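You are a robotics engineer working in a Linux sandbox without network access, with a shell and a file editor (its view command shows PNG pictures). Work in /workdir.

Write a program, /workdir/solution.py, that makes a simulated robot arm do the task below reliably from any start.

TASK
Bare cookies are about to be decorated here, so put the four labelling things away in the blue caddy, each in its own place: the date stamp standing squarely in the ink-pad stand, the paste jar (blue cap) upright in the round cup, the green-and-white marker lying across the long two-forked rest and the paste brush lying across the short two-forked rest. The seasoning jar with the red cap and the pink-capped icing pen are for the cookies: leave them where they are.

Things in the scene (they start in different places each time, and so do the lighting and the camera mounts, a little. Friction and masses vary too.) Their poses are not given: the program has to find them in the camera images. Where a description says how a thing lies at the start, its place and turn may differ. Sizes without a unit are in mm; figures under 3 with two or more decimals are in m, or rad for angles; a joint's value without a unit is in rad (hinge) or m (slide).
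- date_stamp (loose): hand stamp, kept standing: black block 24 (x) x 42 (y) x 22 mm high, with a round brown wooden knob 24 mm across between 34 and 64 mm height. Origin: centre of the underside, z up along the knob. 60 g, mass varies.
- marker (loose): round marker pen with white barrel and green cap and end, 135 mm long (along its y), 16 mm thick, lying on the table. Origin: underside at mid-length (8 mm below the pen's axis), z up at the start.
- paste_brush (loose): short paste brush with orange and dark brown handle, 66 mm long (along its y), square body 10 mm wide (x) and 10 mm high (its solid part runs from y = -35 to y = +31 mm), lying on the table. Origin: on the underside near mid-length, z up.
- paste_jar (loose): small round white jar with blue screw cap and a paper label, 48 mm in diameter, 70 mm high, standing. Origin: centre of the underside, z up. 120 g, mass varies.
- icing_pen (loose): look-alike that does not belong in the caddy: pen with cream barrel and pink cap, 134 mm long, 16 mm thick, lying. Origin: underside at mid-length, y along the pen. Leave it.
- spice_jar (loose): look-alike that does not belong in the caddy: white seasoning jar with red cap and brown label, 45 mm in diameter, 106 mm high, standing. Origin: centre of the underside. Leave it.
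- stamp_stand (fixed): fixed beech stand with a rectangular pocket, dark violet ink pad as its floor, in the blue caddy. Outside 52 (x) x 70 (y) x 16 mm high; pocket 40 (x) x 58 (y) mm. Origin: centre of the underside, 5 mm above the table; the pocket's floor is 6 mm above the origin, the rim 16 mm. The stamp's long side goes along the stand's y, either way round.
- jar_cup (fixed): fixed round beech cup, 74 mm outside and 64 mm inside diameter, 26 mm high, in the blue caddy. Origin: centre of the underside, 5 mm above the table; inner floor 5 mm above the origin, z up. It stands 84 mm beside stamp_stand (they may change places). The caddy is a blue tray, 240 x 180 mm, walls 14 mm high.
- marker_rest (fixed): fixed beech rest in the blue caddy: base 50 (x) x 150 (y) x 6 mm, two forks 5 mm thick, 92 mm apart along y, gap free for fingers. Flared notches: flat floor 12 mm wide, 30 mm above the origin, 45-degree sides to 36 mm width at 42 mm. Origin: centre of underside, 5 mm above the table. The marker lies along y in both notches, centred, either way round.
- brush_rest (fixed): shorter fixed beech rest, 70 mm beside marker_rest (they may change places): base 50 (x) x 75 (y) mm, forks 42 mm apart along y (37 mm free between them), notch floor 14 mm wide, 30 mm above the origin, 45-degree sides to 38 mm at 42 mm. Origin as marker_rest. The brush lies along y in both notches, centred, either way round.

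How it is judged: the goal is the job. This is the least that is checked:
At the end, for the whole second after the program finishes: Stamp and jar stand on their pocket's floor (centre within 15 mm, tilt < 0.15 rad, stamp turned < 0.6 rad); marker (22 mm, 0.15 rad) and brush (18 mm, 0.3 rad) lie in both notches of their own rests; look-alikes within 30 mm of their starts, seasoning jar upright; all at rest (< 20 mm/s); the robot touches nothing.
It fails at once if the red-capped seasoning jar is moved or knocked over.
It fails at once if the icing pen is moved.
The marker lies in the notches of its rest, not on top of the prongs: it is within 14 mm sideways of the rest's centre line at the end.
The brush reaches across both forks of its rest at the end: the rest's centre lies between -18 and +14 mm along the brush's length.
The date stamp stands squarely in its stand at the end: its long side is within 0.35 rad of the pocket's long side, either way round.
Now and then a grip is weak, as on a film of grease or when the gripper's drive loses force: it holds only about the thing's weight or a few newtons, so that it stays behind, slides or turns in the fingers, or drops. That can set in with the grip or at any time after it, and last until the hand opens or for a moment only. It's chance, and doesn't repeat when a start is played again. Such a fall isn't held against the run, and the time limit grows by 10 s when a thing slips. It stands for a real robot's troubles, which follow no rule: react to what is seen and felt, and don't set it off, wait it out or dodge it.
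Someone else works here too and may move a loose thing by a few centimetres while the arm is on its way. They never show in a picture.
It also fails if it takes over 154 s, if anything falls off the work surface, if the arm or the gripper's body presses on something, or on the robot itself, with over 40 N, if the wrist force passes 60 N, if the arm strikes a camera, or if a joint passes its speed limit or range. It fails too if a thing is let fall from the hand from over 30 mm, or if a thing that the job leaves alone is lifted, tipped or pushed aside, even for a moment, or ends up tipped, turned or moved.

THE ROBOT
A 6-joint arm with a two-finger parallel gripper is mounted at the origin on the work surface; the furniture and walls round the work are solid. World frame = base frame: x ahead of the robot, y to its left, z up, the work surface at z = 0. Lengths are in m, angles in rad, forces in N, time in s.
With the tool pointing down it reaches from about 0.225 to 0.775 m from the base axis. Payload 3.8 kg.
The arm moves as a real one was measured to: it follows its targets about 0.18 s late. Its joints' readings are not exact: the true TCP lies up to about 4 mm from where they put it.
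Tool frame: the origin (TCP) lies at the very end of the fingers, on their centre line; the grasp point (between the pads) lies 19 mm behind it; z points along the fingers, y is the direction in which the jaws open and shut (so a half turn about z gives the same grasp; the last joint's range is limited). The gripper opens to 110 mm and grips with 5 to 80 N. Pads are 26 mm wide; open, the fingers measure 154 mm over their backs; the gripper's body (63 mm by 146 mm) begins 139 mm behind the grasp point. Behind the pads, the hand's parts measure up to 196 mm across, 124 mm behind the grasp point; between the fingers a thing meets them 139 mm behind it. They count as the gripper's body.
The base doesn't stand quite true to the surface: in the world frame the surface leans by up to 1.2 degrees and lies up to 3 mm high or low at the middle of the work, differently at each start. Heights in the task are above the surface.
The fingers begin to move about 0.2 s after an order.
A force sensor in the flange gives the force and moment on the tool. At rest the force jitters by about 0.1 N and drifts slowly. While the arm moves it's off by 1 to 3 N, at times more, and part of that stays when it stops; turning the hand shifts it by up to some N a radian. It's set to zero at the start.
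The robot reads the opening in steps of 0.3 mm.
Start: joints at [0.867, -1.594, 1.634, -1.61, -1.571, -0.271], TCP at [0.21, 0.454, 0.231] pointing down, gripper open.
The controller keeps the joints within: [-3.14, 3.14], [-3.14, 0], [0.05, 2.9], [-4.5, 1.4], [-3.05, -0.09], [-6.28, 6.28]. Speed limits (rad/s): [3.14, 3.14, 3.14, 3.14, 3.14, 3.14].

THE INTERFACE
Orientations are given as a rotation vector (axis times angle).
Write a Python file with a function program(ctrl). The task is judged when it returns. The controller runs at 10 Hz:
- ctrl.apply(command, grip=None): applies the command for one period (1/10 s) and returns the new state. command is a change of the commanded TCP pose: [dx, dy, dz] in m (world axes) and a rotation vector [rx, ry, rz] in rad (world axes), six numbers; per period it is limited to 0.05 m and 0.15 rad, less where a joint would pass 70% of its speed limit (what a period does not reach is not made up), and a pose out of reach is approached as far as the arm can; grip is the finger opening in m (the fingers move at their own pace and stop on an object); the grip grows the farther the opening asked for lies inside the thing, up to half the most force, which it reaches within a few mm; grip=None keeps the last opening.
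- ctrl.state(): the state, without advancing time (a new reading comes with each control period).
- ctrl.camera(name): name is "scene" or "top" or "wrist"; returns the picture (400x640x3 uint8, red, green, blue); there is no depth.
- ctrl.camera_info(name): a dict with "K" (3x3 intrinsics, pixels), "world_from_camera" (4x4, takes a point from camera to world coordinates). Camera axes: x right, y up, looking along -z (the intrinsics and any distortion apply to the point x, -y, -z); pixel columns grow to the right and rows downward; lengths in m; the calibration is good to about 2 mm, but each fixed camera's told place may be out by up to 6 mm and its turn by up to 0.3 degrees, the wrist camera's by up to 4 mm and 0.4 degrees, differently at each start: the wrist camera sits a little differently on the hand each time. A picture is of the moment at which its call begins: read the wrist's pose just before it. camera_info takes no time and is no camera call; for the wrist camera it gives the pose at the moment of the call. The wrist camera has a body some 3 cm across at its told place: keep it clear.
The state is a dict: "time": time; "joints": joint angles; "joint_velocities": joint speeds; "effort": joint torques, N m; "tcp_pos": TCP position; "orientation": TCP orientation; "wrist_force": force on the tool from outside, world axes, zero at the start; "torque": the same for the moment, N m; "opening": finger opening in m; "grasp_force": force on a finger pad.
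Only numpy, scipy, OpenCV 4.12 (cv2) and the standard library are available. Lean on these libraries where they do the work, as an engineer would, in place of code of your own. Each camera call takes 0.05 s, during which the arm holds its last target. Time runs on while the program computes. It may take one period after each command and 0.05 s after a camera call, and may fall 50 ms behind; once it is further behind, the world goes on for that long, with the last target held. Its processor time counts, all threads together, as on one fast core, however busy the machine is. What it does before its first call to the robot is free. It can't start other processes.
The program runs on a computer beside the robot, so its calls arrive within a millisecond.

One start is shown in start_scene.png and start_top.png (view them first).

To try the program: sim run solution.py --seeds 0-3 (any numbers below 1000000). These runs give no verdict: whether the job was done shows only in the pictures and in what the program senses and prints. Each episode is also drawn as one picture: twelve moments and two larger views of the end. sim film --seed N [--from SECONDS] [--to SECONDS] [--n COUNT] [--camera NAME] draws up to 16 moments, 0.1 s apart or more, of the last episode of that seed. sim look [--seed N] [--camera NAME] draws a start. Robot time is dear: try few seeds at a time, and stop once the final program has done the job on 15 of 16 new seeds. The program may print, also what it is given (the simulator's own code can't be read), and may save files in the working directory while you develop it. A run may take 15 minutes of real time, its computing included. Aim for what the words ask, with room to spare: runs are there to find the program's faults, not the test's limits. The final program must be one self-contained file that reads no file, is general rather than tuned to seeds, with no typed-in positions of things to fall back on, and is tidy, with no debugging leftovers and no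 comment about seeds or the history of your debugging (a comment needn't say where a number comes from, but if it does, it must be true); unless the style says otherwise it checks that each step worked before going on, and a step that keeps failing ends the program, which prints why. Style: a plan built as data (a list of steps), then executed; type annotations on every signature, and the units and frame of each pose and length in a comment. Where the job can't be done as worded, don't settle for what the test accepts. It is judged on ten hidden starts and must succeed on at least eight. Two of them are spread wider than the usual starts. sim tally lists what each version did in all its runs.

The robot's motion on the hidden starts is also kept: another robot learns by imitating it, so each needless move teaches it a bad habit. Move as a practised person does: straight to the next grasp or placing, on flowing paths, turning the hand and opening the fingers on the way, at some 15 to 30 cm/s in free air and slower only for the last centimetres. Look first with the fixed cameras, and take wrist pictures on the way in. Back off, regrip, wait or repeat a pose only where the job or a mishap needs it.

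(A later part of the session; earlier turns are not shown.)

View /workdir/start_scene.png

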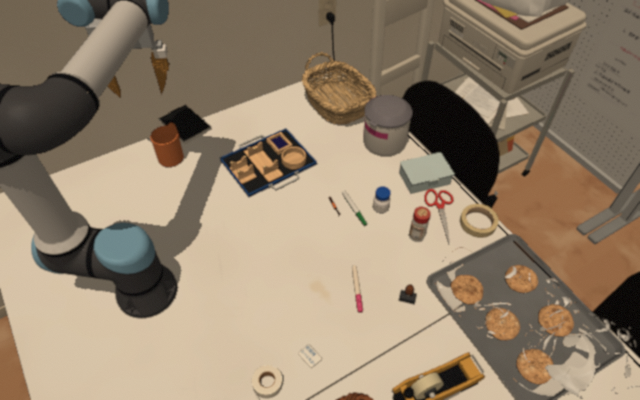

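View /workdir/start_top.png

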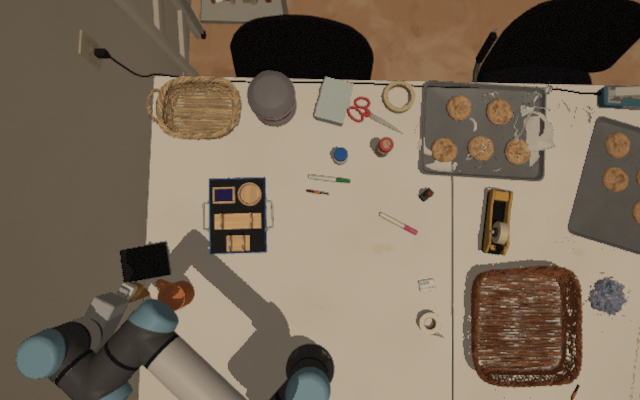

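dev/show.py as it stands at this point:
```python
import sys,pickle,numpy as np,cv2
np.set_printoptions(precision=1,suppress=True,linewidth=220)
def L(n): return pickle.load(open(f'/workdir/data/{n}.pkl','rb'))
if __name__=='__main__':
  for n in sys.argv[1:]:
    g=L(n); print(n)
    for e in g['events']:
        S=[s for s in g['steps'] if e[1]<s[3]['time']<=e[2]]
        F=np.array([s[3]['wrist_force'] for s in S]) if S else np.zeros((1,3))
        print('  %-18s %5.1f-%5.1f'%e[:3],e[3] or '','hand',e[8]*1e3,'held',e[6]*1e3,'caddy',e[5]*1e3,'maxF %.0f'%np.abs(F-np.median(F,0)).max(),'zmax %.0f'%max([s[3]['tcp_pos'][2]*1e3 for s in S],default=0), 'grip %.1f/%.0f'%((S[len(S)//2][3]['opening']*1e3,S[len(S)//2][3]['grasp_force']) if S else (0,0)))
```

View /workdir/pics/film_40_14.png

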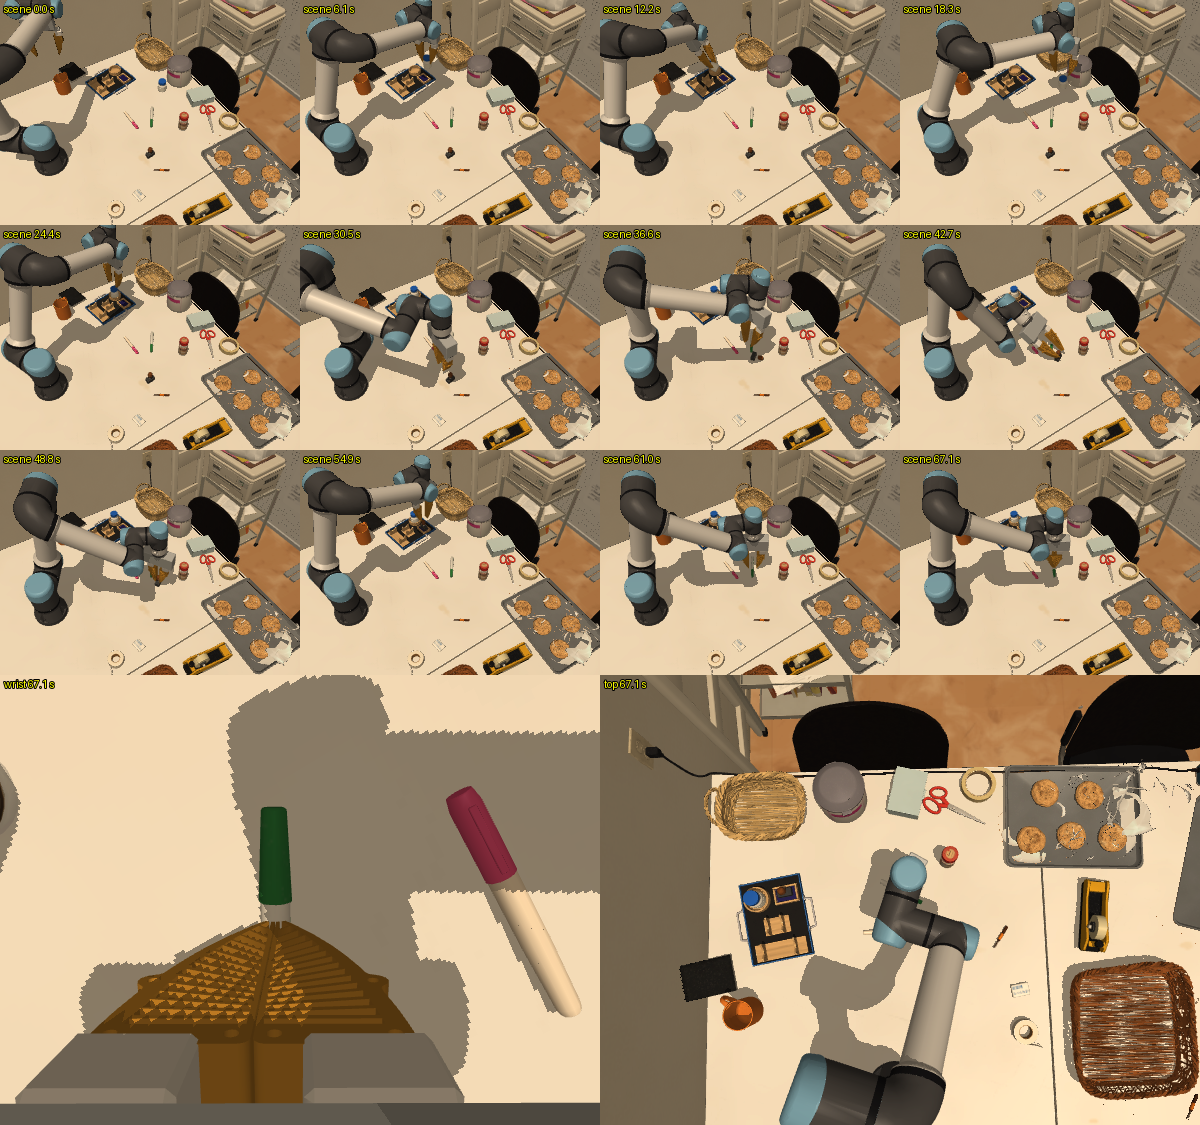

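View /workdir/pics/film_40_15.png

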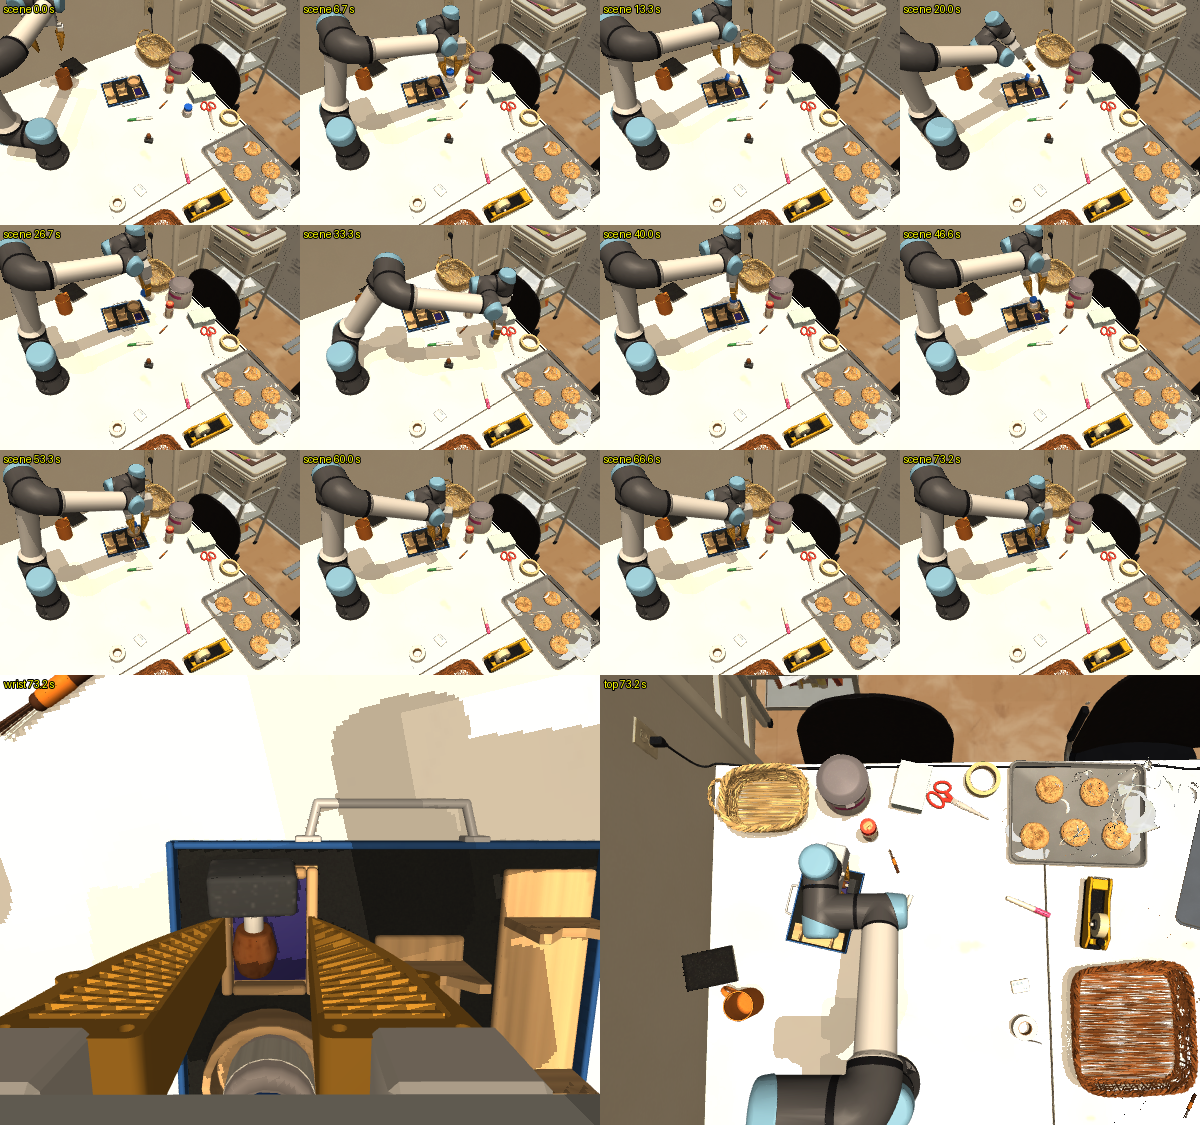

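```bash
cd /workdir && sim film --seed 14 --from 55 --to 60.5 --n 16 --camera wrist; sim film --seed 14 --from 28 --to 50 --n 16 --camera wrist; ls -t pics | head -3; ls -la data | tail -8
```

```text
picture: /workdir/pics/part_0_14.png
picture: /workdir/pics/part_1_14.png
part_1_14.png
part_0_14.png
film_40_15.png
-rw-r--r-- 1 agent agent  2305801 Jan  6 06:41 start_2.pkl
-rw-r--r-- 1 agent agent  2305801 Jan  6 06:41 start_3.pkl
-rw-r--r-- 1 agent agent  2305801 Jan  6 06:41 start_4.pkl
-rw-r--r-- 1 agent agent  2305801 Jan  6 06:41 start_5.pkl
-rw-r--r-- 1 agent agent  2305801 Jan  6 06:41 start_6.pkl
-rw-r--r-- 1 agent agent  2305801 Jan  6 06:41 start_7.pkl
-rw-r--r-- 1 agent agent  2305801 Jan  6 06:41 start_8.pkl
-rw-r--r-- 1 agent agent  2305801 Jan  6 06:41 start_9.pkl
```

View /workdir/pics/part_0_14.png

View /workdir/pics/part_1_14.png

```bash
cd /workdir && ls -la data | grep -v start_; df -h /workdir | tail -1; cat dev/t15.py; cat dev/t13.py
```

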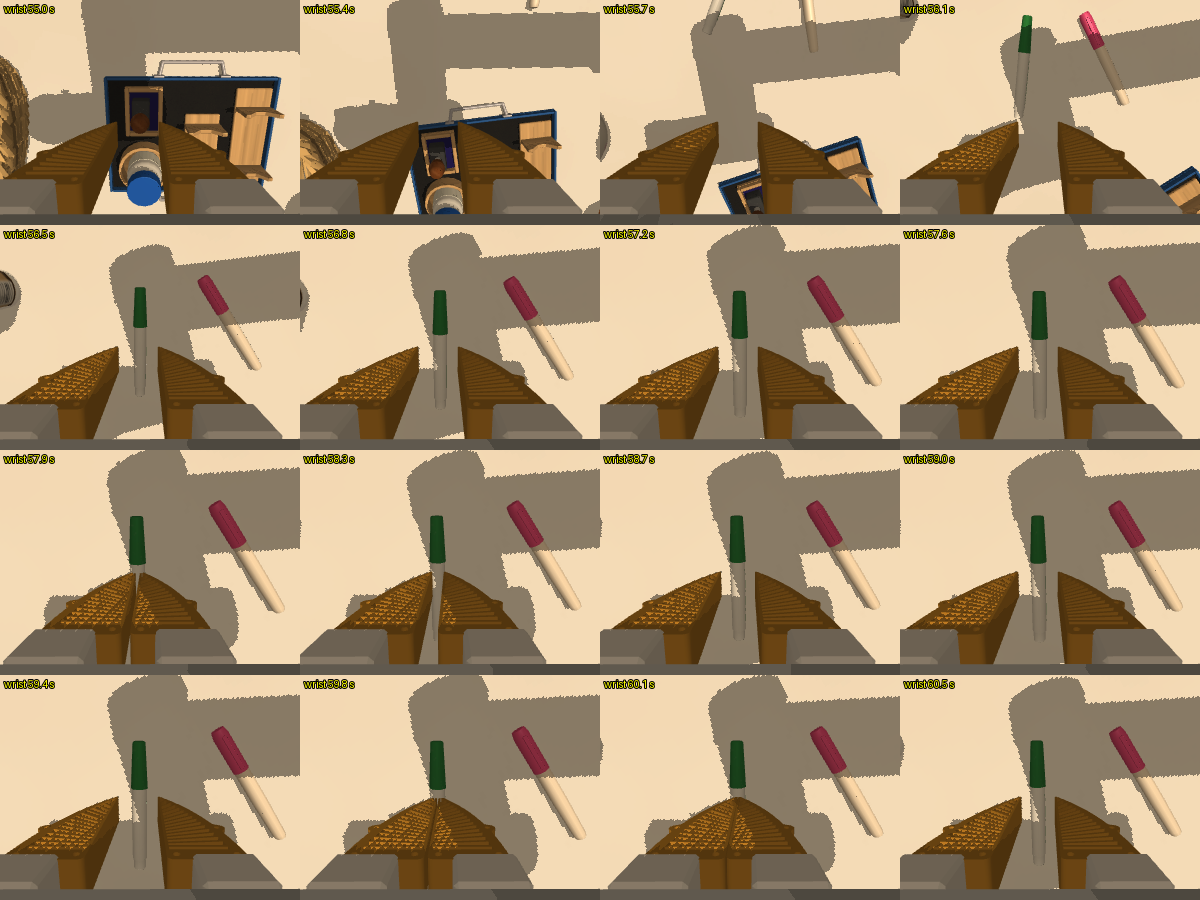

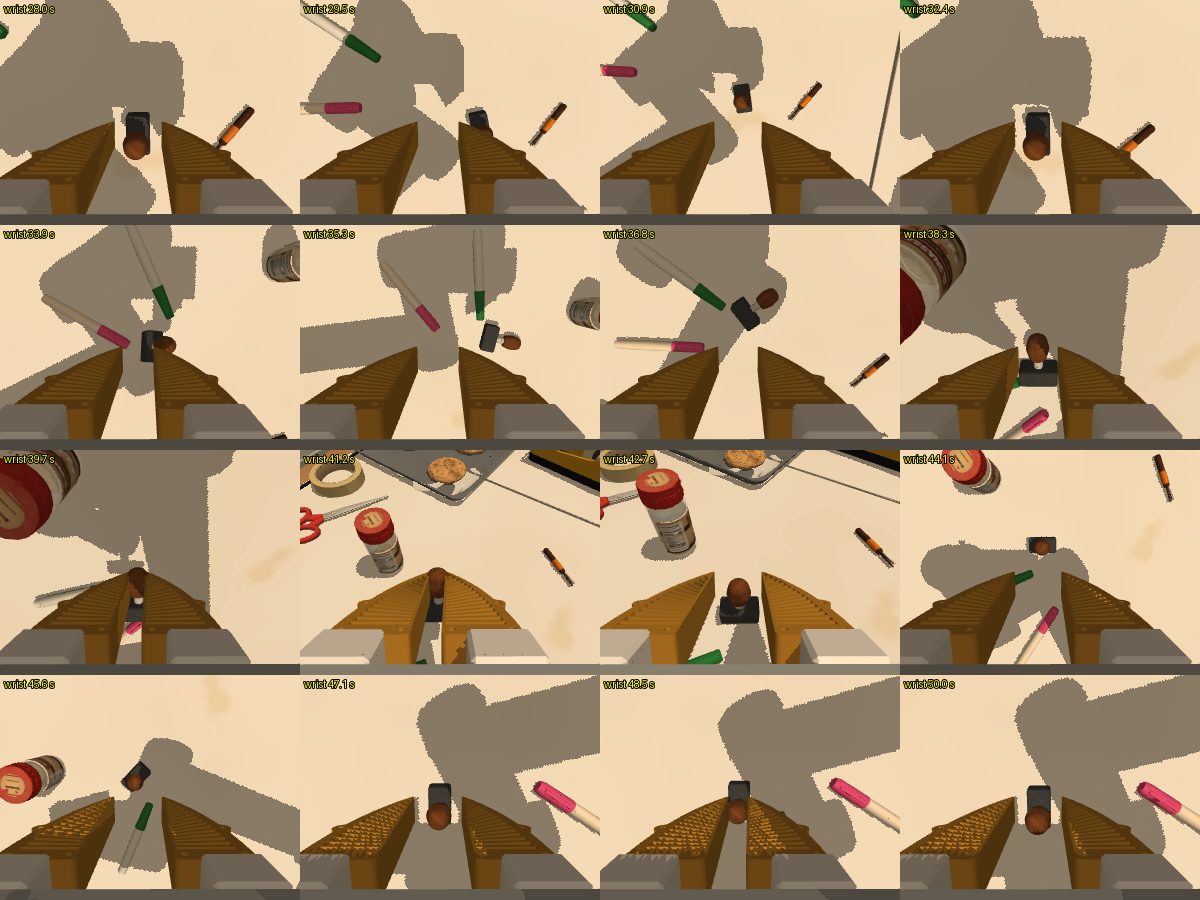

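```text
total 713408
drwxr-xr-x 2 agent agent     4096 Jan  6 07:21 .
drwxr-xr-x 5 agent agent     4096 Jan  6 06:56 ..
-rw-r--r-- 1 agent agent 39400536 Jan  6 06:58 a_2552.pkl
-rw-r--r-- 1 agent agent 44026731 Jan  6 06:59 a_2962.pkl
-rw-r--r-- 1 agent agent 38644233 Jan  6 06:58 a_8223.pkl
-rw-r--r-- 1 agent agent 37103111 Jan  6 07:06 b_6011.pkl
-rw-r--r-- 1 agent agent 44830328 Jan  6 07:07 b_8257.pkl
-rw-r--r-- 1 agent agent 39412654 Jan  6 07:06 b_8355.pkl
-rw-r--r-- 1 agent agent 37114662 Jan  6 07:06 b_9764.pkl
-rw-r--r-- 1 agent agent 36304371 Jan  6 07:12 c_0030.pkl
-rw-r--r-- 1 agent agent 38611476 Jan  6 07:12 c_4721.pkl
-rw-r--r-- 1 agent agent 33987171 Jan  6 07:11 c_7928.pkl
-rw-r--r-- 1 agent agent 34786218 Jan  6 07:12 c_8257.pkl
-rw-r--r-- 1 agent agent 36308512 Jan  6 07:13 c_9286.pkl
-rw-r--r-- 1 agent agent 35546761 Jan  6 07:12 c_9502.pkl
-rw-r--r-- 1 agent agent 67108864 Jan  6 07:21 d_1646.pkl
-rw-r--r-- 1 agent agent 67108864 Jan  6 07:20 d_8144.pkl
-rw-r--r-- 1 agent agent 54057815 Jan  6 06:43 probe1.pkl
/dev/vda        252G  3.1G   79G   4% /
from t5 import *
np.set_printoptions(precision=2)
def plane(g):
    P=[g['events'][-1][5][:3]]
    for th in (MARKER,BRUSH):
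        e=[e for e in g['events'] if e[0]=='Pick '+th.name][0]; p=e[4][th.name][:3].copy()
        for t in g['touch']:
            if t[0]==e[0]: p[2]=t[2]
        P.append(p)
    P=np.array(P); A=np.c_[np.ones(3),P[:,0]-.5,P[:,1]]; S=np.diag([.004,.01,.01])**2
    K=S@A.T@np.linalg.inv(A@S@A.T+np.eye(3)*.001**2); w=K@P[:,2]; C=S-K@A@S
    return lambda p:(w@[1,p[0]-.5,p[1]],np.sqrt(np.r_[1,p[0]-.5,p[1]]@C@np.r_[1,p[0]-.5,p[1]]))
G=[(n,L(n)) for n in sys.argv[1:]]
for th in (STAMP,JAR):
  m=th.upright.upright.model; Z=[];E=[]
  for n,g in G:
    tag='Pick '+th.name; e=[e for e in g['events'] if e[0]==tag][0]; z,sz=plane(g)(e[4][th.name]); est=roughly(e[4][th.name]*(1,1,0,1)); zs=[]
    for sh,s,im in shots(g,tag):
        if s['time']>e[2]: continue
        r=observe(sh,m,est.loosened(.0015,.0007,.02),.09)
        if r.agreement>.4: est=r.estimate; zs.append(round(float(est.pose[2]-z)*1e3,1)); last=sh
    p0=est.pose.copy(); p0[2]=z; p=fit(last,m,roughly(p0,.003,.00005,.05)).estimate.pose
    f=find_edges(last,m.edges,p,3); mis=np.where(f.weights>0,f.misfit(last,p),np.nan); sp=np.cumsum([len(x.top) for x in m.edges])[:-1]
    mm=np.linalg.norm(last.camera[:3,3]-p[:3]-(0,0,.04))/410*1e3; res=np.array([-np.nanmedian(x)*mm for x in np.split(mis,sp)])
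    if th is STAMP and np.cos(p[3]-e[8][3])<0: res=res[[2,3,0,1,4]]
    print(th.name,n,'z %.1f+-%.1f'%(z*1e3,sz*1e3),zs,res); Z.append(zs[-1]);E.append(res)
  print(np.mean(Z),np.std(Z),np.nanmedian(E,0))
from t5 import *
np.set_printoptions(precision=2)
I=[]
for th in (BRUSH,MARKER):
  m=th.upright.upright.model
  for n in sys.argv[1:]:
    g=L(n); tag='Pick '+th.name; z=[t[2] for t in g['touch'] if t[0]==tag][0]; e=[e for e in g['events'] if e[0]==tag][0]
    for sh,s,im in shots(g,tag)[-2:]:
        p0=e[4][th.name].copy(); p0[2]=z
        r=confirm(sh,m,roughly(p0,.003,.00005,.05))
        if r.agreement<.4: continue
        p=r.estimate.pose; f=find_edges(sh,m.edges,p,3); mis=np.where(f.weights>0,f.misfit(sh,p),np.nan); sp=np.cumsum([len(x.top) for x in m.edges])[:-1]
        mm=np.linalg.norm(sh.camera[:3,3]-p[:3])/410*1e3
        zz=fit(sh,m,roughly(p,.003,.02,.05)).estimate.pose[2]
        print(th.name,n,'h %.0f dir %d'%(s['tcp_pos'][2]*1e3,np.cos(p[3]-e[8][3]).round()),np.array([-np.nanmedian(x)*mm for x in np.split(mis,sp)]),'zerr %.1f'%((zz-z)*1e3))
    if th is BRUSH: I.append(draw(sh,im,m,p,sh.pixels(p[:3]),80))
I+=[I[0]*0]*(-len(I)%4)
save('../m.png',np.vstack([np.hstack(I[i:i+4]) for i in range(0,len(I),4)]))
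```

```bash
cd /workdir/dev && cat t5.py | head -30; cat > salvage.py <<'E'
import pickle,sys
for n in sys.argv[1:]:
    u=pickle._Unpickler(open(f'/workdir/data/{n}.pkl','rb'))
    try: u.load()
    except Exception as e: print(type(e))
    ms=u.metastack
    print([ [type(x).__name__ for x in m[:6]] for m in ms[:4]],[len(m) for m in ms])
    steps=ms[1][1]; pics=[p for p in ms[2] if isinstance(p,tuple) and len(p)==5]
    print(len(steps),len(pics),pics[-1][0],pics[-1][2]['time'])
    pickle.dump(dict(steps=steps,pics=pics,events=[],touch=[]),open(f'/workdir/data/{n}s.pkl','wb'))
E
python3 salvage.py d_1646 d_8144
```

```text
from t3 import *
from show import L
np.set_printoptions(precision=1)
def shots(g,tag):
    mount=g['events'][0][9]; out=[]
    for t,n,s,i,im in g['pics']:
        if t==tag and n=='wrist':
            a=Arm(C(dict(state=s,wrist=im,wrist_info=i))); a.blank=Shot(np.zeros((400,640,3),np.float32),i["K"],mount); out.append((a.wrist_shot(),s,im))
    return out
def draw(sh,im,m,p,c,h):
    f=find_edges(sh,m.edges,p,3)
    f_=400/(2*h); A=np.array([[f_,0,200-c[0]*f_],[0,f_,200-c[1]*f_]]); o=cv2.warpAffine(np.where(np.isnan(sh.rgb),im*.7+(60,0,60),im).clip(0,255).astype(np.uint8),A,(400,400),flags=cv2.INTER_CUBIC)
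    for u,v,w in zip(f.pixels,sh.pixels(transform(p,f.points)),f.weights):
        cv2.circle(o,tuple((A@np.r_[v,1]).round().astype(int)),1,(0,255,255),-1)
        if w: cv2.circle(o,tuple((A@np.r_[u,1]).round().astype(int)),1,(255,0,0),-1)
    return o
if __name__=='__main__':
  I=[]
  for n in sys.argv[1:]:
    g=L(n); print(n,[(t[0],round(t[2]*1e3,1)) for t in g['touch']]); lay=LAYOUTS[g['events'][0][7]]; cad=g['events'][-1][5]
    for e in g['events']:
        if e[0].startswith('Pick'):
            th=[t for t in THINGS if t.name in e[0]][0]; p=e[4][th.name]; m=th.upright.upright.model
        elif e[0].startswith('Place'): m=lay.model;p=cad
        else: continue
        print(e[0],p*1e3)
        for k,(sh,s,im) in enumerate(shots(g,e[0])):
            r=fit(sh,m,roughly(p,.003,.02,.05))
            print('    %.2f'%s['time'],s['tcp_pos']*1e3,(r.estimate.pose-p*(1,1,0,1))*1e3,'sz %.1f view %.2f agree %.2f'%(np.sqrt(r.estimate.covariance[2,2])*1e3,r.in_view,r.agreement))
            if k==3:
<class 'EOFError'>
[['dict'], ['str', 'list', 'str', 'list'], ['tuple', 'tuple', 'tuple', 'tuple', 'tuple', 'tuple'], ['str', 'str', 'dict', 'dict', 'ndarray']] [1, 4, 86, 5]
646 86 Place date stamp 50.2583
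<class 'EOFError'>
[['dict'], ['str', 'list', 'str', 'list'], ['tuple', 'tuple', 'tuple', 'tuple', 'tuple', 'tuple'], ['str', 'str', 'dict', 'dict', 'ndarray']] [1, 4, 86, 5]
614 86 Place date stamp 52.55
```

```bash
cd /workdir/dev && python3 - <<'E'
from show import *
for n in ('d_1646s','d_8144s'):
    g=L(n); print(n,g['steps'][-1][3]['time'])
    last=None
    for t,c,gr,s in g['steps']:
        if t!=last:
            from scipy.spatial.transform import Rotation as R
            r=(R.from_rotvec(s['orientation'])*R.from_rotvec([0,np.pi,0])).as_euler('ZYX')
            print('  %-20s %.1f'%(t,s['time']),s['tcp_pos']*1e3,np.round(r,3).tolist(),'op %.1f gf %.0f'%(s['opening']*1e3,s['grasp_force']),s['wrist_force'])
        last=t
E
cat t3.py | head -30
```

```text
d_1646s 73.1583
  Pick paste jar       0.4 [209.9 453.7 231.1] [1.138, -0.0, 0.0] op 110.5 gf 0 [-0.2  0.6 -0.2]
  Place paste jar      5.2 [ 695.4 -128.4   24.3] [1.138, 0.0, 0.0] op 44.0 gf 40 [ 0.2  0.2 -1.2]
  Find paste jar       7.4 [569.1 222.  102.7] [1.138, -0.0, -0.0] op 1.7 gf 0 [0.  0.1 0.1]
  Pick paste jar       8.9 [554.5 181.  149.8] [1.138, -0.0, -0.0] op 65.9 gf 0 [-0.4 -0.4  0.2]
  Find paste jar       11.8 [557.1 264.8  42.2] [1.138, -0.0, -0.0] op 0.3 gf 0 [-0.2 -0.4  0.7]
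  Pick paste jar       13.8 [540.2 228.6 149.9] [1.136, 0.0, -0.0] op 65.9 gf 0 [0.2 0.1 0.6]
  StandUp paste jar    25.4 [550.6 221.6  46.7] [2.25, 0.45, -0.004] op 49.1 gf 36 [5.1 5.9 1.2]
  Find paste jar       30.4 [ 705.1 -136.1   44.7] [-0.942, -0.933, 0.004] op 71.9 gf 0 [-0.1 -1.9  1.3]
  Pick paste jar       32.1 [671.3 -94.5 151. ] [-0.933, 0.007, -0.015] op 70.9 gf 0 [ 0.5 -1.9  0.6]
  Place paste jar      35.5 [ 719.7 -156.2   25.3] [-0.657, 0.0, -0.015] op 43.7 gf 40 [ 0.9 -1.9 -1.5]
  Pick date stamp      39.2 [568.6 219.5  38.9] [-0.657, 0.0, -0.015] op 65.9 gf 0 [ 0.9 -2.   0.2]
  Place date stamp     43.1 [ 430.  -165.7    4.9] [-0.763, 0.0, -0.015] op 21.5 gf 40 [ 0.1 -2.2 -0.6]
  Find date stamp      45.2 [550.2 137.6  81.2] [-1.796, 0.0, -0.015] op 0.3 gf 0 [-1.  -2.7 -0.5]
  Pick date stamp      47.0 [557.1 171.9 149.9] [-1.796, 0.0, -0.015] op 42.0 gf 0 [-1.7 -2.8  0.6]
  Place date stamp     49.7 [602.4 138.9   6.7] [-2.601, 0.0, -0.014] op 19.8 gf 37 [ 0.8 -4.2 -2.8]
  Find date stamp      52.5 [549.3 138.3  23.6] [-1.806, 0.0, -0.015] op 42.0 gf 0 [-1.  -2.6  0.4]
  Pick date stamp      54.1 [558.6 176.7 149.7] [-1.807, 0.0, -0.015] op 42.0 gf 0 [-1.  -2.9  0.5]
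  Find date stamp      55.8 [553.8 141.4  38.1] [-2.313, 0.006, -0.01] op 48.0 gf 8 [-0.5 -2.3 17.9]
  Pick date stamp      57.6 [576.7 171.9 149.8] [-2.293, 0.0, -0.015] op 48.0 gf 0 [-1.5 -2.   0.4]
  Find date stamp      60.2 [555.4 137.2  24.8] [-2.257, 0.006, -0.003] op 32.9 gf 37 [ 20.7 -11.3  17.4]
  Pick date stamp      62.0 [575.7 169.4 149.7] [-2.256, 0.0, -0.015] op 42.0 gf 0 [-1.3 -2.4  0.1]
  Place date stamp     64.2 [557.7 141.1  14.5] [-2.288, 0.001, -0.012] op 18.8 gf 49 [-11.9  -7.9  27.1]
  Find date stamp      66.7 [549.4 138.2  25.4] [-1.806, 0.0, -0.015] op 42.0 gf 0 [-0.8 -2.7  0.6]
  Pick date stamp      68.4 [558.7 176.6 149.8] [-1.806, 0.0, -0.015] op 42.0 gf 0 [-1.1 -3.   0. ]
  Place date stamp     71.0 [551.6 138.4  19.2] [-2.182, 0.002, -0.014] op 14.8 gf 40 [ 1.3 -4.2  0.2]
d_8144s 67.1
  Pick paste jar       0.5 [210.  453.7 231.1] [1.138, -0.0, 0.0] op 110.5 gf 0 [-0.   0.4  0.5]
  Place paste jar      4.7 [705.4 117.9  29.4] [0.614, 0.0, 0.0] op 43.7 gf 40 [ 0.1  0.1 -1.8]
  Find paste jar       7.0 [540.4 385.1  63.6] [0.614, 0.001, 0.0] op 0.3 gf 0 [-0.6  0.1 -0.3]
  Pick paste jar       8.6 [508.  362.3 149.8] [0.617, 0.0, -0.0] op 65.9 gf 0 [-0.8  0.3  0.3]
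  StandUp paste jar    12.0 [536.3 389.7  42.3] [2.26, 0.45, 0.0] op 42.7 gf 40 [ 0.9 -0.1 -1.5]
  Find paste jar       16.0 [716.9 130.2  35.9] [0.82, -0.95, 0.0] op 71.9 gf 0 [-0.1  0.8  0.1]
  Pick paste jar       17.9 [678.5  89.  149.8] [0.819, -0.001, -0.0] op 71.2 gf 0 [-1.   0.4 -0.3]
  Place paste jar      20.4 [723.6 136.   30. ] [0.165, 0.0, 0.0] op 43.7 gf 40 [-0.3  0.3 -2.3]
  Pick date stamp      23.8 [540.6 385.1  36.8] [0.165, 0.0, -0.0] op 65.9 gf 0 [-0.7  0.6 -0.3]
  Place date stamp     28.5 [ 414.4 -218.    16.3] [0.041, 0.0, 0.0] op 20.8 gf 40 [ 0.   0.2 -1.2]
  Find date stamp      29.1 [ 421.3 -194.8   78.5] [0.02, -0.0, -0.0] op 0.3 gf 0 [-0.4  0.1  0.8]
  Pick date stamp      30.6 [ 375.1 -217.4  149.6] [-0.012, -0.0, -0.0] op 42.0 gf 0 [-0.4  0.6 -0.3]
  Place date stamp     32.8 [ 415. -218.   15.] [0.194, 0.0, 0.0] op 18.5 gf 40 [-0.5  0.5 -1.6]
  Find date stamp      34.1 [470.8 -14.5 100. ] [0.739, -0.0, -0.0] op 1.0 gf 0 [0.2 1.5 0.1]
  Pick date stamp      35.6 [439.7 -72.2 149.7] [0.91, 0.0, -0.0] op 42.0 gf 0 [-0.4  0.8  0. ]
  StandUp date stamp   39.2 [ 518.9 -136.5    5.2] [-0.889, 0.45, -0.0] op 15.5 gf 40 [-0.4  0.4 -1.3]
  Find date stamp      42.8 [ 522.8 -140.7   44.8] [-1.007, -0.872, -0.003] op 47.7 gf 0 [ 0.5  0.2 -0.6]
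  Pick date stamp      44.5 [494.7 -97.1 151.7] [-1.011, 0.039, 0.003] op 47.0 gf 0 [-0.1  0.9 -0.3]
  Place date stamp     48.2 [ 515.9 -131.3   17.4] [-2.567, 0.04, 0.002] op 21.8 gf 5 [ 0.7  0.4 -0.2]
  Find date stamp      49.2 [ 516.1 -131.4   17.4] [-2.567, 0.04, 0.003] op 21.8 gf 5 [0.7 0.7 0.6]
  Pick date stamp      49.7 [ 516.  -131.4   17.3] [-2.567, 0.04, 0.003] op 42.0 gf 0 [ 0.6  0.6 -0.3]
  Place date stamp     50.5 [ 516.5 -132.2   19. ] [-2.571, 0.04, 0.003] op 15.8 gf 42 [ 1.   0.4 -1.3]
  Pick marker          54.5 [558.6 303.   29.5] [-1.398, 0.08, 0.003] op 42.0 gf 0 [-0.1  0.6 -0.1]
  Place marker         58.0 [544.4 -27.8   7.8] [-2.169, 0.04, 0.004] op 1.0 gf 24 [-1.6  1.1  5.8]
  Find marker          58.1 [544.4 -27.8   9.9] [-2.169, 0.04, 0.003] op 0.7 gf 10 [0.2 1.  4.2]
  Pick marker          58.6 [544.2 -27.7  15.5] [-2.169, 0.04, 0.003] op 33.9 gf 0 [ 0.6  1.1 -0.3]
  Place marker         59.9 [546.2 -28.9   7.6] [-2.156, 0.04, 0.004] op 1.0 gf 27 [-0.3  0.9  6.3]
  Find marker          60.0 [546.  -28.7   9.6] [-2.156, 0.04, 0.003] op 0.7 gf 12 [-1.   1.1  3.3]
  Pick marker          60.5 [545.9 -28.7  15.3] [-2.156, 0.04, 0.003] op 33.9 gf 0 [ 0.3  0.7 -0.3]
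  Place marker         61.6 [547.8 -29.8   7.7] [-2.142, 0.04, 0.004] op 1.0 gf 27 [-0.4  0.5  6.3]
  Find marker          61.8 [547.6 -29.7   9.6] [-2.142, 0.04, 0.003] op 0.7 gf 12 [-0.8  1.6  3.8]
  Pick marker          62.2 [547.4 -29.7  15.3] [-2.142, 0.04, 0.003] op 33.9 gf 0 [ 0.4  0.5 -0.2]
  Place marker         63.5 [549.3 -30.7   7.6] [-2.13, 0.04, 0.004] op 1.0 gf 27 [-0.   0.6  6.2]
  Find marker          63.6 [549.1 -30.6   9.6] [-2.13, 0.04, 0.003] op 0.7 gf 12 [-0.7  0.8  3. ]
  Pick marker          64.0 [549.  -30.5  15.3] [-2.13, 0.04, 0.003] op 33.9 gf 0 [ 0.2  0.5 -0.2]
  Place marker         65.3 [551.  -31.6   7.4] [-2.12, 0.04, 0.004] op 1.0 gf 28 [-0.5  0.2  8.5]
  Find marker          65.5 [550.9 -31.5   9.5] [-2.12, 0.04, 0.003] op 0.7 gf 13 [-1.   0.8  3.6]
  Pick marker          65.9 [550.7 -31.5  15.1] [-2.12, 0.04, 0.003] op 33.9 gf 0 [ 0.1  0.4 -0.1]
  Place marker         67.1 [552.7 -32.6   7.3] [-2.107, 0.04, 0.004] op 1.0 gf 29 [0.3 0.1 4. ]
import sys; sys.path.insert(0,'/workdir')
from solution import *
import util,time,pickle
from util import load,save
np.set_printoptions(precision=1,suppress=True,linewidth=200)
class C:
    def __init__(s,d): s.d=d
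    def state(s): return s.d['state']
    def camera(s,n): return s.d[n]
    def camera_info(s,n): return s.d[n+'_info']
cv2.setNumThreads(1)
if __name__=='__main__':
  for k in range(20):
    d=load(k); j=Job(Arm(C(d))); t=time.process_time(); Survey().run(j); t=time.process_time()-t
    top,scene=j.arm.fixed_shot('top'),j.arm.fixed_shot('scene')
    print(k,'%.2f'%t,LAYOUTS.index(j.layout),j.caddy.pose*1e3,[('%.2f'%locate(top,scene,m)[0],p[:2]*1e3) for m,p in j.look_alikes.items()],['%.2f'%v for v,_ in search(top,SPICE_JAR_MODEL,WORK_MIDDLE,.55)],'jar yaw %.2f'%j.best_yaw(JAR,j.poses[JAR].pose,.072))
  d=load(0); j=Job(Arm(C(d))); Survey().run(j)
  log,pics=pickle.load(open('../data/probe1.pkl','rb'))
  M=dict(caddy=(j.layout.model,j.caddy),stamp=(STAMP_MODEL,j.poses[STAMP]),jar=(JAR_MODEL,j.poses[JAR]),marker=(MARKER_MODEL,j.poses[MARKER]),brush=(BRUSH_MODEL,j.poses[BRUSH]))
  for k,(tag,s,i,im) in enumerate(pics):
    n=tag.split('_')[0]
    if n not in M or 'lift' in tag or 'grip' in tag: continue
    j.arm.ctrl=C(dict(state=s,wrist=im,wrist_info=i)); t=time.process_time(); sh=j.arm.wrist_shot()
    m,e=M[n]; o=observe(sh,m,e,.09); t=time.process_time()-t
    if o is None: print(k,tag,'none %.0fms'%(t*1e3)); continue
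    r=fit(sh,m,replace(e,pose=o.pose))
    print(k,tag,s['tcp_pos']*1e3,o.pose*1e3,np.sqrt(np.diag(o.covariance))*1e3,'%.2f %.2f %.2f %.0fms'%(r.in_view,r.agreement,score(sh,m,o.pose),t*1e3))
    if k==21: save('../m.png',np.clip(np.where(np.isnan(sh.rgb),im*.7+(60,0,60),im),0,255).astype(np.uint8))
```

```bash
cd /workdir/dev && python3 - <<'E'
from show import *
import glob,os
g=L('d_8144s'); p=np.array([.21,.4537,.2311]); p=g['steps'][0][3]['tcp_pos'].copy(); last=None
for t,c,gr,s in g['steps']:
    if t!=last: print('  %-20s %.1f'%(t,s['time']),(s['tcp_pos']-p)*1e3)
    p=p+c[:3]; last=t
for f in sorted(glob.glob('../data/[abc]_*.pkl')):
    g=L(os.path.basename(f)[:-4]); V=np.abs([s[3]['joint_velocities'] for s in g['steps']])
    p=g['steps'][0][3]['tcp_pos']+sum(s[1][:3] for s in g['steps'])
    print(f,np.round(V.max(0),2).tolist(),(g['steps'][-1][3]['tcp_pos']-p)*1e3)
for n in ('d_8144s','d_1646s'):
    g=L(n); print([(s[0],round(s[3]['time'],1),np.round(np.abs(s[3]['joint_velocities']).max(),2).item()) for s in g['steps'] if np.abs(s[3]['joint_velocities']).max()>1.9])
E
```

```text
  Pick paste jar       0.5 [0. 0. 0.]
  Place paste jar      4.7 [-0.4  0.2  0.2]
  Find paste jar       7.0 [-0.5  0.1 -1.7]
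  Pick paste jar       8.6 [ 0.   0.4 -0.2]
  StandUp paste jar    12.0 [-0.3  0.1  0.3]
  Find paste jar       16.0 [-0.3  0.2  0. ]
  Pick paste jar       17.9 [ 0.1  0.5 -0.1]
  Place paste jar      20.4 [-0.4  0.2  0.2]
  Pick date stamp      23.8 [-0.3  0.1  0.3]
  Place date stamp     28.5 [-0.3  0.2  0.3]
  Find date stamp      29.1 [ -3.1 -12.3  -7.5]
  Pick date stamp      30.6 [ 0.3  0.3 -0.4]
  Place date stamp     32.8 [-0.3  0.2  0.3]
  Find date stamp      34.1 [ -4.7 -20.   -0.4]
  Pick date stamp      35.6 [ 0.1  0.3 -0.3]
  StandUp date stamp   39.2 [-0.3  0.2  0.3]
  Find date stamp      42.8 [ 1.4 -0.3  2. ]
  Pick date stamp      44.5 [ 1.7 -0.6  1.7]
  Place date stamp     48.2 [ 1.3 -0.2  2.2]
  Find date stamp      49.2 [ 1.5 -0.3  2.1]
  Pick date stamp      49.7 [ 1.4 -0.3  2. ]
  Place date stamp     50.5 [ 1.4 -0.3  2.3]
  Pick marker          54.5 [ 1.3 -0.3  2.2]
  Place marker         58.0 [ 1.7 -0.4  2.7]
  Find marker          58.1 [ 1.6 -0.3  0.1]
  Pick marker          58.6 [ 1.4 -0.3  1.9]
  Place marker         59.9 [ 1.8 -0.4  2.8]
  Find marker          60.0 [ 1.6 -0.3  0.1]
  Pick marker          60.5 [ 1.4 -0.3  1.9]
  Place marker         61.6 [ 1.8 -0.5  2.8]
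  Find marker          61.8 [ 1.6 -0.3  0.1]
  Pick marker          62.2 [ 1.4 -0.3  1.9]
  Place marker         63.5 [ 1.8 -0.4  2.8]
  Find marker          63.6 [ 1.6 -0.3  0.1]
  Pick marker          64.0 [ 1.4 -0.3  1.9]
  Place marker         65.3 [ 1.7 -0.4  2.7]
  Find marker          65.5 [ 1.6 -0.3  0.1]
  Pick marker          65.9 [ 1.4 -0.3  1.9]
  Place marker         67.1 [ 1.8 -0.5  2.8]
../data/a_2552.pkl [0.65, 0.49, 0.49, 0.52, 0.03, 1.48] [-0.   0.2 -1.8]
../data/a_2962.pkl [0.65, 0.45, 0.45, 0.62, 0.01, 1.4] [ 0.   0.3 -1.8]
../data/a_8223.pkl [0.7, 0.48, 0.56, 0.6, 0.02, 1.63] [ 0.   0.3 -1.8]
../data/b_6011.pkl [0.71, 0.58, 0.75, 0.5, 0.01, 1.39] [ 0.   0.3 -1.8]
../data/b_8257.pkl [0.7, 0.44, 0.54, 0.55, 0.01, 1.55] [ 0.   0.3 -1.8]
../data/b_8355.pkl [0.6, 0.47, 0.44, 0.53, 0.01, 1.52] [ 0.   0.3 -1.8]
../data/b_9764.pkl [0.68, 0.48, 0.69, 0.51, 0.01, 1.22] [ 0.   0.3 -1.8]
../data/c_0030.pkl [0.61, 0.55, 0.69, 0.53, 0.01, 1.66] [-0.   0.3 -1.8]
../data/c_4721.pkl [0.61, 0.41, 0.39, 0.54, 0.02, 1.53] [-0.1  0.3 -1.9]
../data/c_7928.pkl [0.57, 0.47, 0.48, 0.5, 0.01, 1.46] [-0.   0.2 -1.8]
../data/c_8257.pkl [0.7, 0.45, 0.55, 0.48, 0.02, 1.54] [ 0.   0.4 -1.8]
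../data/c_9286.pkl [0.59, 0.44, 0.41, 0.58, 0.01, 0.83] [-0.   0.3 -1.8]
../data/c_9502.pkl [0.66, 0.5, 0.54, 0.58, 0.01, 0.74] [ 0.   0.3 -1.8]
[]
[('StandUp paste jar', 28.8, 2.04), ('StandUp paste jar', 28.9, 2.14), ('StandUp paste jar', 28.9, 2.16), ('StandUp paste jar', 29.1, 1.91)]
```

```bash
cd /workdir/dev && python3 - <<'E'
from show import *
from scipy.spatial.transform import Rotation as R
g=L('d_8144s'); Q=R.from_rotvec(g['steps'][0][3]['orientation'])
for t,c,gr,s in g['steps']:
    Q=R.from_rotvec(c[3:])*Q
    if 39<s['time']<44.6:
        F=R.from_rotvec([0,np.pi,0])
        print('%.1f'%s['time'],s['tcp_pos']*1e3,np.round((Q*F).as_euler('ZYX'),3).tolist(),np.round((R.from_rotvec(s['orientation'])*F).as_euler('ZYX'),3).tolist(),np.round(s['joints'],2).tolist(),s['wrist_force'])
E
```

```text
39.0 [ 518.9 -136.5    5. ] [-0.889, 0.45, 0.0] [-0.889, 0.45, -0.0] [-0.59, -1.06, 1.53, -1.61, -1.44, 0.27] [-0.6  0.5 -0.3]
39.1 [ 518.9 -136.5    4.9] [-0.889, 0.45, 0.0] [-0.889, 0.45, 0.0] [-0.59, -1.06, 1.53, -1.61, -1.44, 0.27] [-0.3  0.3 -0. ]
39.2 [ 518.9 -136.5    5.2] [-0.889, 0.45, 0.0] [-0.889, 0.45, -0.0] [-0.59, -1.06, 1.53, -1.61, -1.44, 0.27] [-0.4  0.4 -1.3]
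39.4 [ 518.8 -136.4    7.9] [-0.889, 0.45, 0.0] [-0.889, 0.451, -0.0] [-0.59, -1.06, 1.53, -1.6, -1.44, 0.27] [-0.1  0.3 -1.7]
39.5 [ 518.8 -136.4   15.4] [-0.889, 0.45, 0.0] [-0.889, 0.451, -0.0] [-0.59, -1.07, 1.52, -1.59, -1.44, 0.27] [-0.7  1.1 -2.5]
39.5 [ 518.9 -136.5   29.1] [-0.889, 0.45, 0.0] [-0.889, 0.451, -0.0] [-0.59, -1.08, 1.5, -1.56, -1.44, 0.27] [ 0.4  0.2 -1.1]
39.6 [ 519.2 -136.7   47.9] [-0.889, 0.45, 0.0] [-0.889, 0.45, -0.0] [-0.59, -1.1, 1.47, -1.51, -1.44, 0.27] [ 0.4  0.3 -0.7]
39.8 [ 519.3 -136.8   66.6] [-0.889, 0.448, 0.0] [-0.889, 0.45, 0.0] [-0.59, -1.11, 1.45, -1.47, -1.44, 0.27] [0.7 0.8 0.3]
39.9 [ 519.4 -136.9   80.9] [-0.894, 0.401, 0.0] [-0.889, 0.445, 0.0] [-0.59, -1.13, 1.43, -1.44, -1.44, 0.27] [0.4 0.2 0.5]
40.0 [ 519.3 -137.    89.6] [-0.902, 0.315, 0.0] [-0.892, 0.418, -0.0] [-0.59, -1.15, 1.44, -1.46, -1.45, 0.28] [ 0.   1.1 -0.4]
40.0 [ 519.3 -137.    94.5] [-0.911, 0.217, 0.0] [-0.898, 0.359, -0.001] [-0.58, -1.2, 1.49, -1.52, -1.46, 0.3] [-0.2  0.3 -0.6]
40.1 [ 519.3 -137.    97.4] [-0.92, 0.118, 0.0] [-0.905, 0.277, -0.002] [-0.57, -1.26, 1.56, -1.61, -1.48, 0.32] [ 0.3 -0.1 -1.4]
40.2 [ 519.3 -137.1   99.5] [-0.93, 0.012, 0.0] [-0.913, 0.184, -0.003] [-0.55, -1.33, 1.65, -1.72, -1.51, 0.36] [-0.7  0.9 -0.1]
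40.4 [ 519.4 -137.2  101. ] [-0.94, -0.094, 0.0] [-0.922, 0.084, -0.004] [-0.53, -1.39, 1.74, -1.84, -1.54, 0.39] [-0.5  0.4 -0.6]
40.5 [ 519.6 -137.4  102.4] [-0.95, -0.206, 0.0] [-0.931, -0.021, -0.005] [-0.5, -1.45, 1.82, -1.96, -1.58, 0.43] [-0.1  1.1 -0.6]
40.5 [ 519.8 -137.7  103.6] [-0.961, -0.32, 0.0] [-0.94, -0.129, -0.005] [-0.47, -1.5, 1.91, -2.09, -1.63, 0.47] [-0.8  0.7 -0.3]
40.6 [ 520.1 -138.   104.8] [-0.971, -0.43, 0.0] [-0.95, -0.241, -0.006] [-0.43, -1.55, 2.0, -2.23, -1.69, 0.51] [ 0.1  0.3 -0.5]
40.8 [ 520.3 -138.2  106.1] [-0.979, -0.509, 0.0] [-0.959, -0.35, -0.007] [-0.39, -1.57, 2.08, -2.37, -1.76, 0.54] [ 0.   0.3 -1.1]
40.9 [ 520.3 -138.3  107.6] [-0.986, -0.587, 0.0] [-0.968, -0.444, -0.006] [-0.35, -1.59, 2.15, -2.5, -1.83, 0.57] [-0.2  0.4 -1.1]
41.0 [ 520.4 -138.5  109.1] [-0.993, -0.665, 0.0] [-0.976, -0.529, -0.005] [-0.31, -1.59, 2.2, -2.61, -1.89, 0.6] [ 0.5  0.9 -0.8]
41.0 [ 521.  -139.1  110.3] [-1.006, -0.805, -0.0] [-0.984, -0.614, -0.005] [-0.27, -1.58, 2.25, -2.73, -1.96, 0.62] [-0.2  0.   0.7]
41.1 [ 522.8 -140.2  109.2] [-1.019, -0.944, -0.0] [-0.991, -0.719, -0.007] [-0.22, -1.53, 2.31, -2.9, -2.06, 0.64] [-0.1  0.6 -0.4]
41.2 [ 524.  -140.6  103.4] [-1.02, -0.95, -0.0] [-0.998, -0.82, -0.009] [-0.16, -1.45, 2.35, -3.09, -2.15, 0.65] [ 0.4  1.3 -1.7]
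41.4 [ 523.1 -140.    92.5] [-1.02, -0.95, -0.0] [-1.004, -0.875, -0.008] [-0.14, -1.38, 2.38, -3.23, -2.2, 0.65] [ 0.5  1.2 -1.9]
41.5 [ 522.2 -139.8   80.3] [-1.02, -0.95, -0.0] [-1.008, -0.897, -0.006] [-0.13, -1.33, 2.4, -3.31, -2.22, 0.65] [ 0.4  1.1 -1.7]
41.5 [ 521.6 -139.8   69.6] [-1.02, -0.95, -0.0] [-1.01, -0.905, -0.005] [-0.12, -1.29, 2.41, -3.37, -2.23, 0.65] [ 0.1  0.5 -0.9]
41.6 [ 521.4 -139.8   61.2] [-1.02, -0.95, -0.0] [-1.011, -0.908, -0.005] [-0.12, -1.26, 2.42, -3.4, -2.23, 0.65] [ 0.5 -0.2 -1.5]
41.8 [ 521.3 -139.9   54.8] [-1.02, -0.95, -0.0] [-1.012, -0.909, -0.004] [-0.12, -1.24, 2.42, -3.43, -2.24, 0.65] [ 0.2 -0.2 -1.5]
41.9 [ 521.2 -139.9   49.8] [-1.02, -0.95, -0.0] [-1.012, -0.91, -0.004] [-0.12, -1.22, 2.42, -3.45, -2.24, 0.65] [ 0.3 -0.  -0.5]
42.0 [ 521.2 -139.9   46. ] [-1.02, -0.95, -0.0] [-1.012, -0.91, -0.004] [-0.12, -1.21, 2.42, -3.46, -2.24, 0.65] [ 0.6 -0.2 -1.1]
42.0 [ 521.2 -139.9   43.2] [-1.02, -0.95, -0.0] [-1.012, -0.91, -0.004] [-0.12, -1.2, 2.42, -3.47, -2.24, 0.65] [ 0.7  0.4 -0.8]
42.1 [ 521.3 -140.2   41.9] [-1.02, -0.95, -0.0] [-1.014, -0.912, -0.002] [-0.12, -1.19, 2.42, -3.48, -2.24, 0.65] [-1.6  0.1  8.2]
42.2 [ 521.5 -140.5   41.7] [-1.014, -0.912, -0.0] [-1.015, -0.91, -0.002] [-0.12, -1.19, 2.42, -3.48, -2.23, 0.65] [-3.  -0.2 10.1]
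42.4 [ 522.2 -140.4   42.5] [-1.014, -0.912, -0.0] [-1.01, -0.891, -0.003] [-0.13, -1.21, 2.42, -3.44, -2.22, 0.65] [ 0.6  0.3 -1.2]
42.5 [ 522.6 -140.6   44. ] [-1.014, -0.912, -0.0] [-1.008, -0.879, -0.003] [-0.14, -1.23, 2.42, -3.42, -2.2, 0.65] [ 0.5  0.3 -0.8]
42.5 [ 522.8 -140.7   44.7] [-1.014, -0.912, -0.0] [-1.008, -0.875, -0.003] [-0.14, -1.24, 2.41, -3.4, -2.2, 0.65] [ 0.   0.8 -0.1]
42.6 [ 522.8 -140.7   44.8] [-1.014, -0.912, -0.0] [-1.008, -0.873, -0.003] [-0.14, -1.24, 2.41, -3.4, -2.2, 0.65] [ 0.4  0.2 -0.7]
42.8 [ 522.8 -140.7   44.8] [-1.014, -0.912, -0.0] [-1.007, -0.872, -0.003] [-0.14, -1.24, 2.41, -3.4, -2.2, 0.65] [ 0.5  0.2 -0.6]
42.9 [ 522.7 -140.7   45.1] [-1.014, -0.912, -0.0] [-1.007, -0.872, -0.003] [-0.14, -1.24, 2.41, -3.4, -2.2, 0.65] [ 0.8 -0.1 -0.9]
43.0 [ 522.7 -140.7   47.7] [-1.014, -0.912, -0.0] [-1.007, -0.872, -0.004] [-0.14, -1.25, 2.41, -3.39, -2.2, 0.65] [ 0.6 -0.4 -1.3]
43.1 [ 522.7 -140.7   55.2] [-1.014, -0.912, -0.0] [-1.006, -0.871, -0.004] [-0.14, -1.27, 2.41, -3.36, -2.2, 0.65] [ 0.6  0.5 -1.3]
43.2 [ 523.  -140.6   68.2] [-1.014, -0.87, -0.0] [-1.006, -0.868, -0.004] [-0.14, -1.32, 2.4, -3.31, -2.19, 0.65] [-0.2 -0.8 -2.2]
43.3 [ 523.2 -139.8   82.9] [-1.014, -0.768, -0.0] [-1.005, -0.843, -0.005] [-0.15, -1.38, 2.38, -3.2, -2.17, 0.65] [-0.1  0.5 -1.9]
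43.4 [ 523.1 -137.8   95. ] [-1.014, -0.662, 0.0] [-1.004, -0.779, -0.005] [-0.18, -1.46, 2.35, -3.04, -2.12, 0.66] [ 0.8  0.8 -1.5]
43.5 [ 521.9 -135.1  104.1] [-1.014, -0.554, 0.0] [-1.003, -0.69, -0.005] [-0.21, -1.53, 2.29, -2.85, -2.04, 0.66] [ 0.9  1.3 -0.2]
43.6 [ 519.5 -131.8  110.9] [-1.014, -0.444, 0.0] [-1.003, -0.589, -0.005] [-0.26, -1.58, 2.23, -2.67, -1.96, 0.66] [1.  0.3 0.3]
43.7 [ 516.5 -127.9  116.7] [-1.014, -0.333, 0.0] [-1.004, -0.482, -0.004] [-0.3, -1.61, 2.16, -2.5, -1.88, 0.65] [ 0.6  0.6 -0.7]
43.8 [ 513.1 -123.6  122. ] [-1.014, -0.219, 0.0] [-1.004, -0.372, -0.004] [-0.34, -1.61, 2.08, -2.34, -1.8, 0.63] [-0.1  0.8 -0.1]
43.9 [ 509.5 -118.7  127.2] [-1.014, -0.103, 0.0] [-1.005, -0.26, -0.004] [-0.39, -1.6, 2.0, -2.18, -1.72, 0.6] [-0.1  0.2 -0.7]
44.0 [ 505.5 -113.1  133.3] [-1.014, -0.015, 0.0] [-1.006, -0.147, -0.003] [-0.43, -1.58, 1.92, -2.03, -1.65, 0.57] [ 0.3 -0.5 -0.7]
44.1 [ 501.1 -106.9  140.6] [-1.014, -0.001, 0.0] [-1.007, -0.051, -0.001] [-0.46, -1.56, 1.84, -1.9, -1.6, 0.55] [0.6 0.3 0.5]
44.2 [ 497.7 -101.8  146.7] [-1.014, -0.0, 0.0] [-1.009, 0.003, 0.001] [-0.47, -1.54, 1.8, -1.83, -1.57, 0.54] [ 0.5 -0.4 -0.8]
44.3 [495.7 -98.8 150. ] [-1.014, -0.0, 0.0] [-1.01, 0.027, 0.002] [-0.48, -1.54, 1.78, -1.79, -1.56, 0.53] [-0.7  0.7  0.1]
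44.4 [494.9 -97.5 151.3] [-1.014, -0.0, 0.0] [-1.01, 0.035, 0.003] [-0.48, -1.54, 1.78, -1.78, -1.55, 0.53] [ 0.1  0.7 -0.2]
44.5 [494.7 -97.1 151.7] [-1.035, -0.0, 0.0] [-1.011, 0.039, 0.003] [-0.48, -1.54, 1.77, -1.78, -1.55, 0.53] [-0.1  0.9 -0.3]
```

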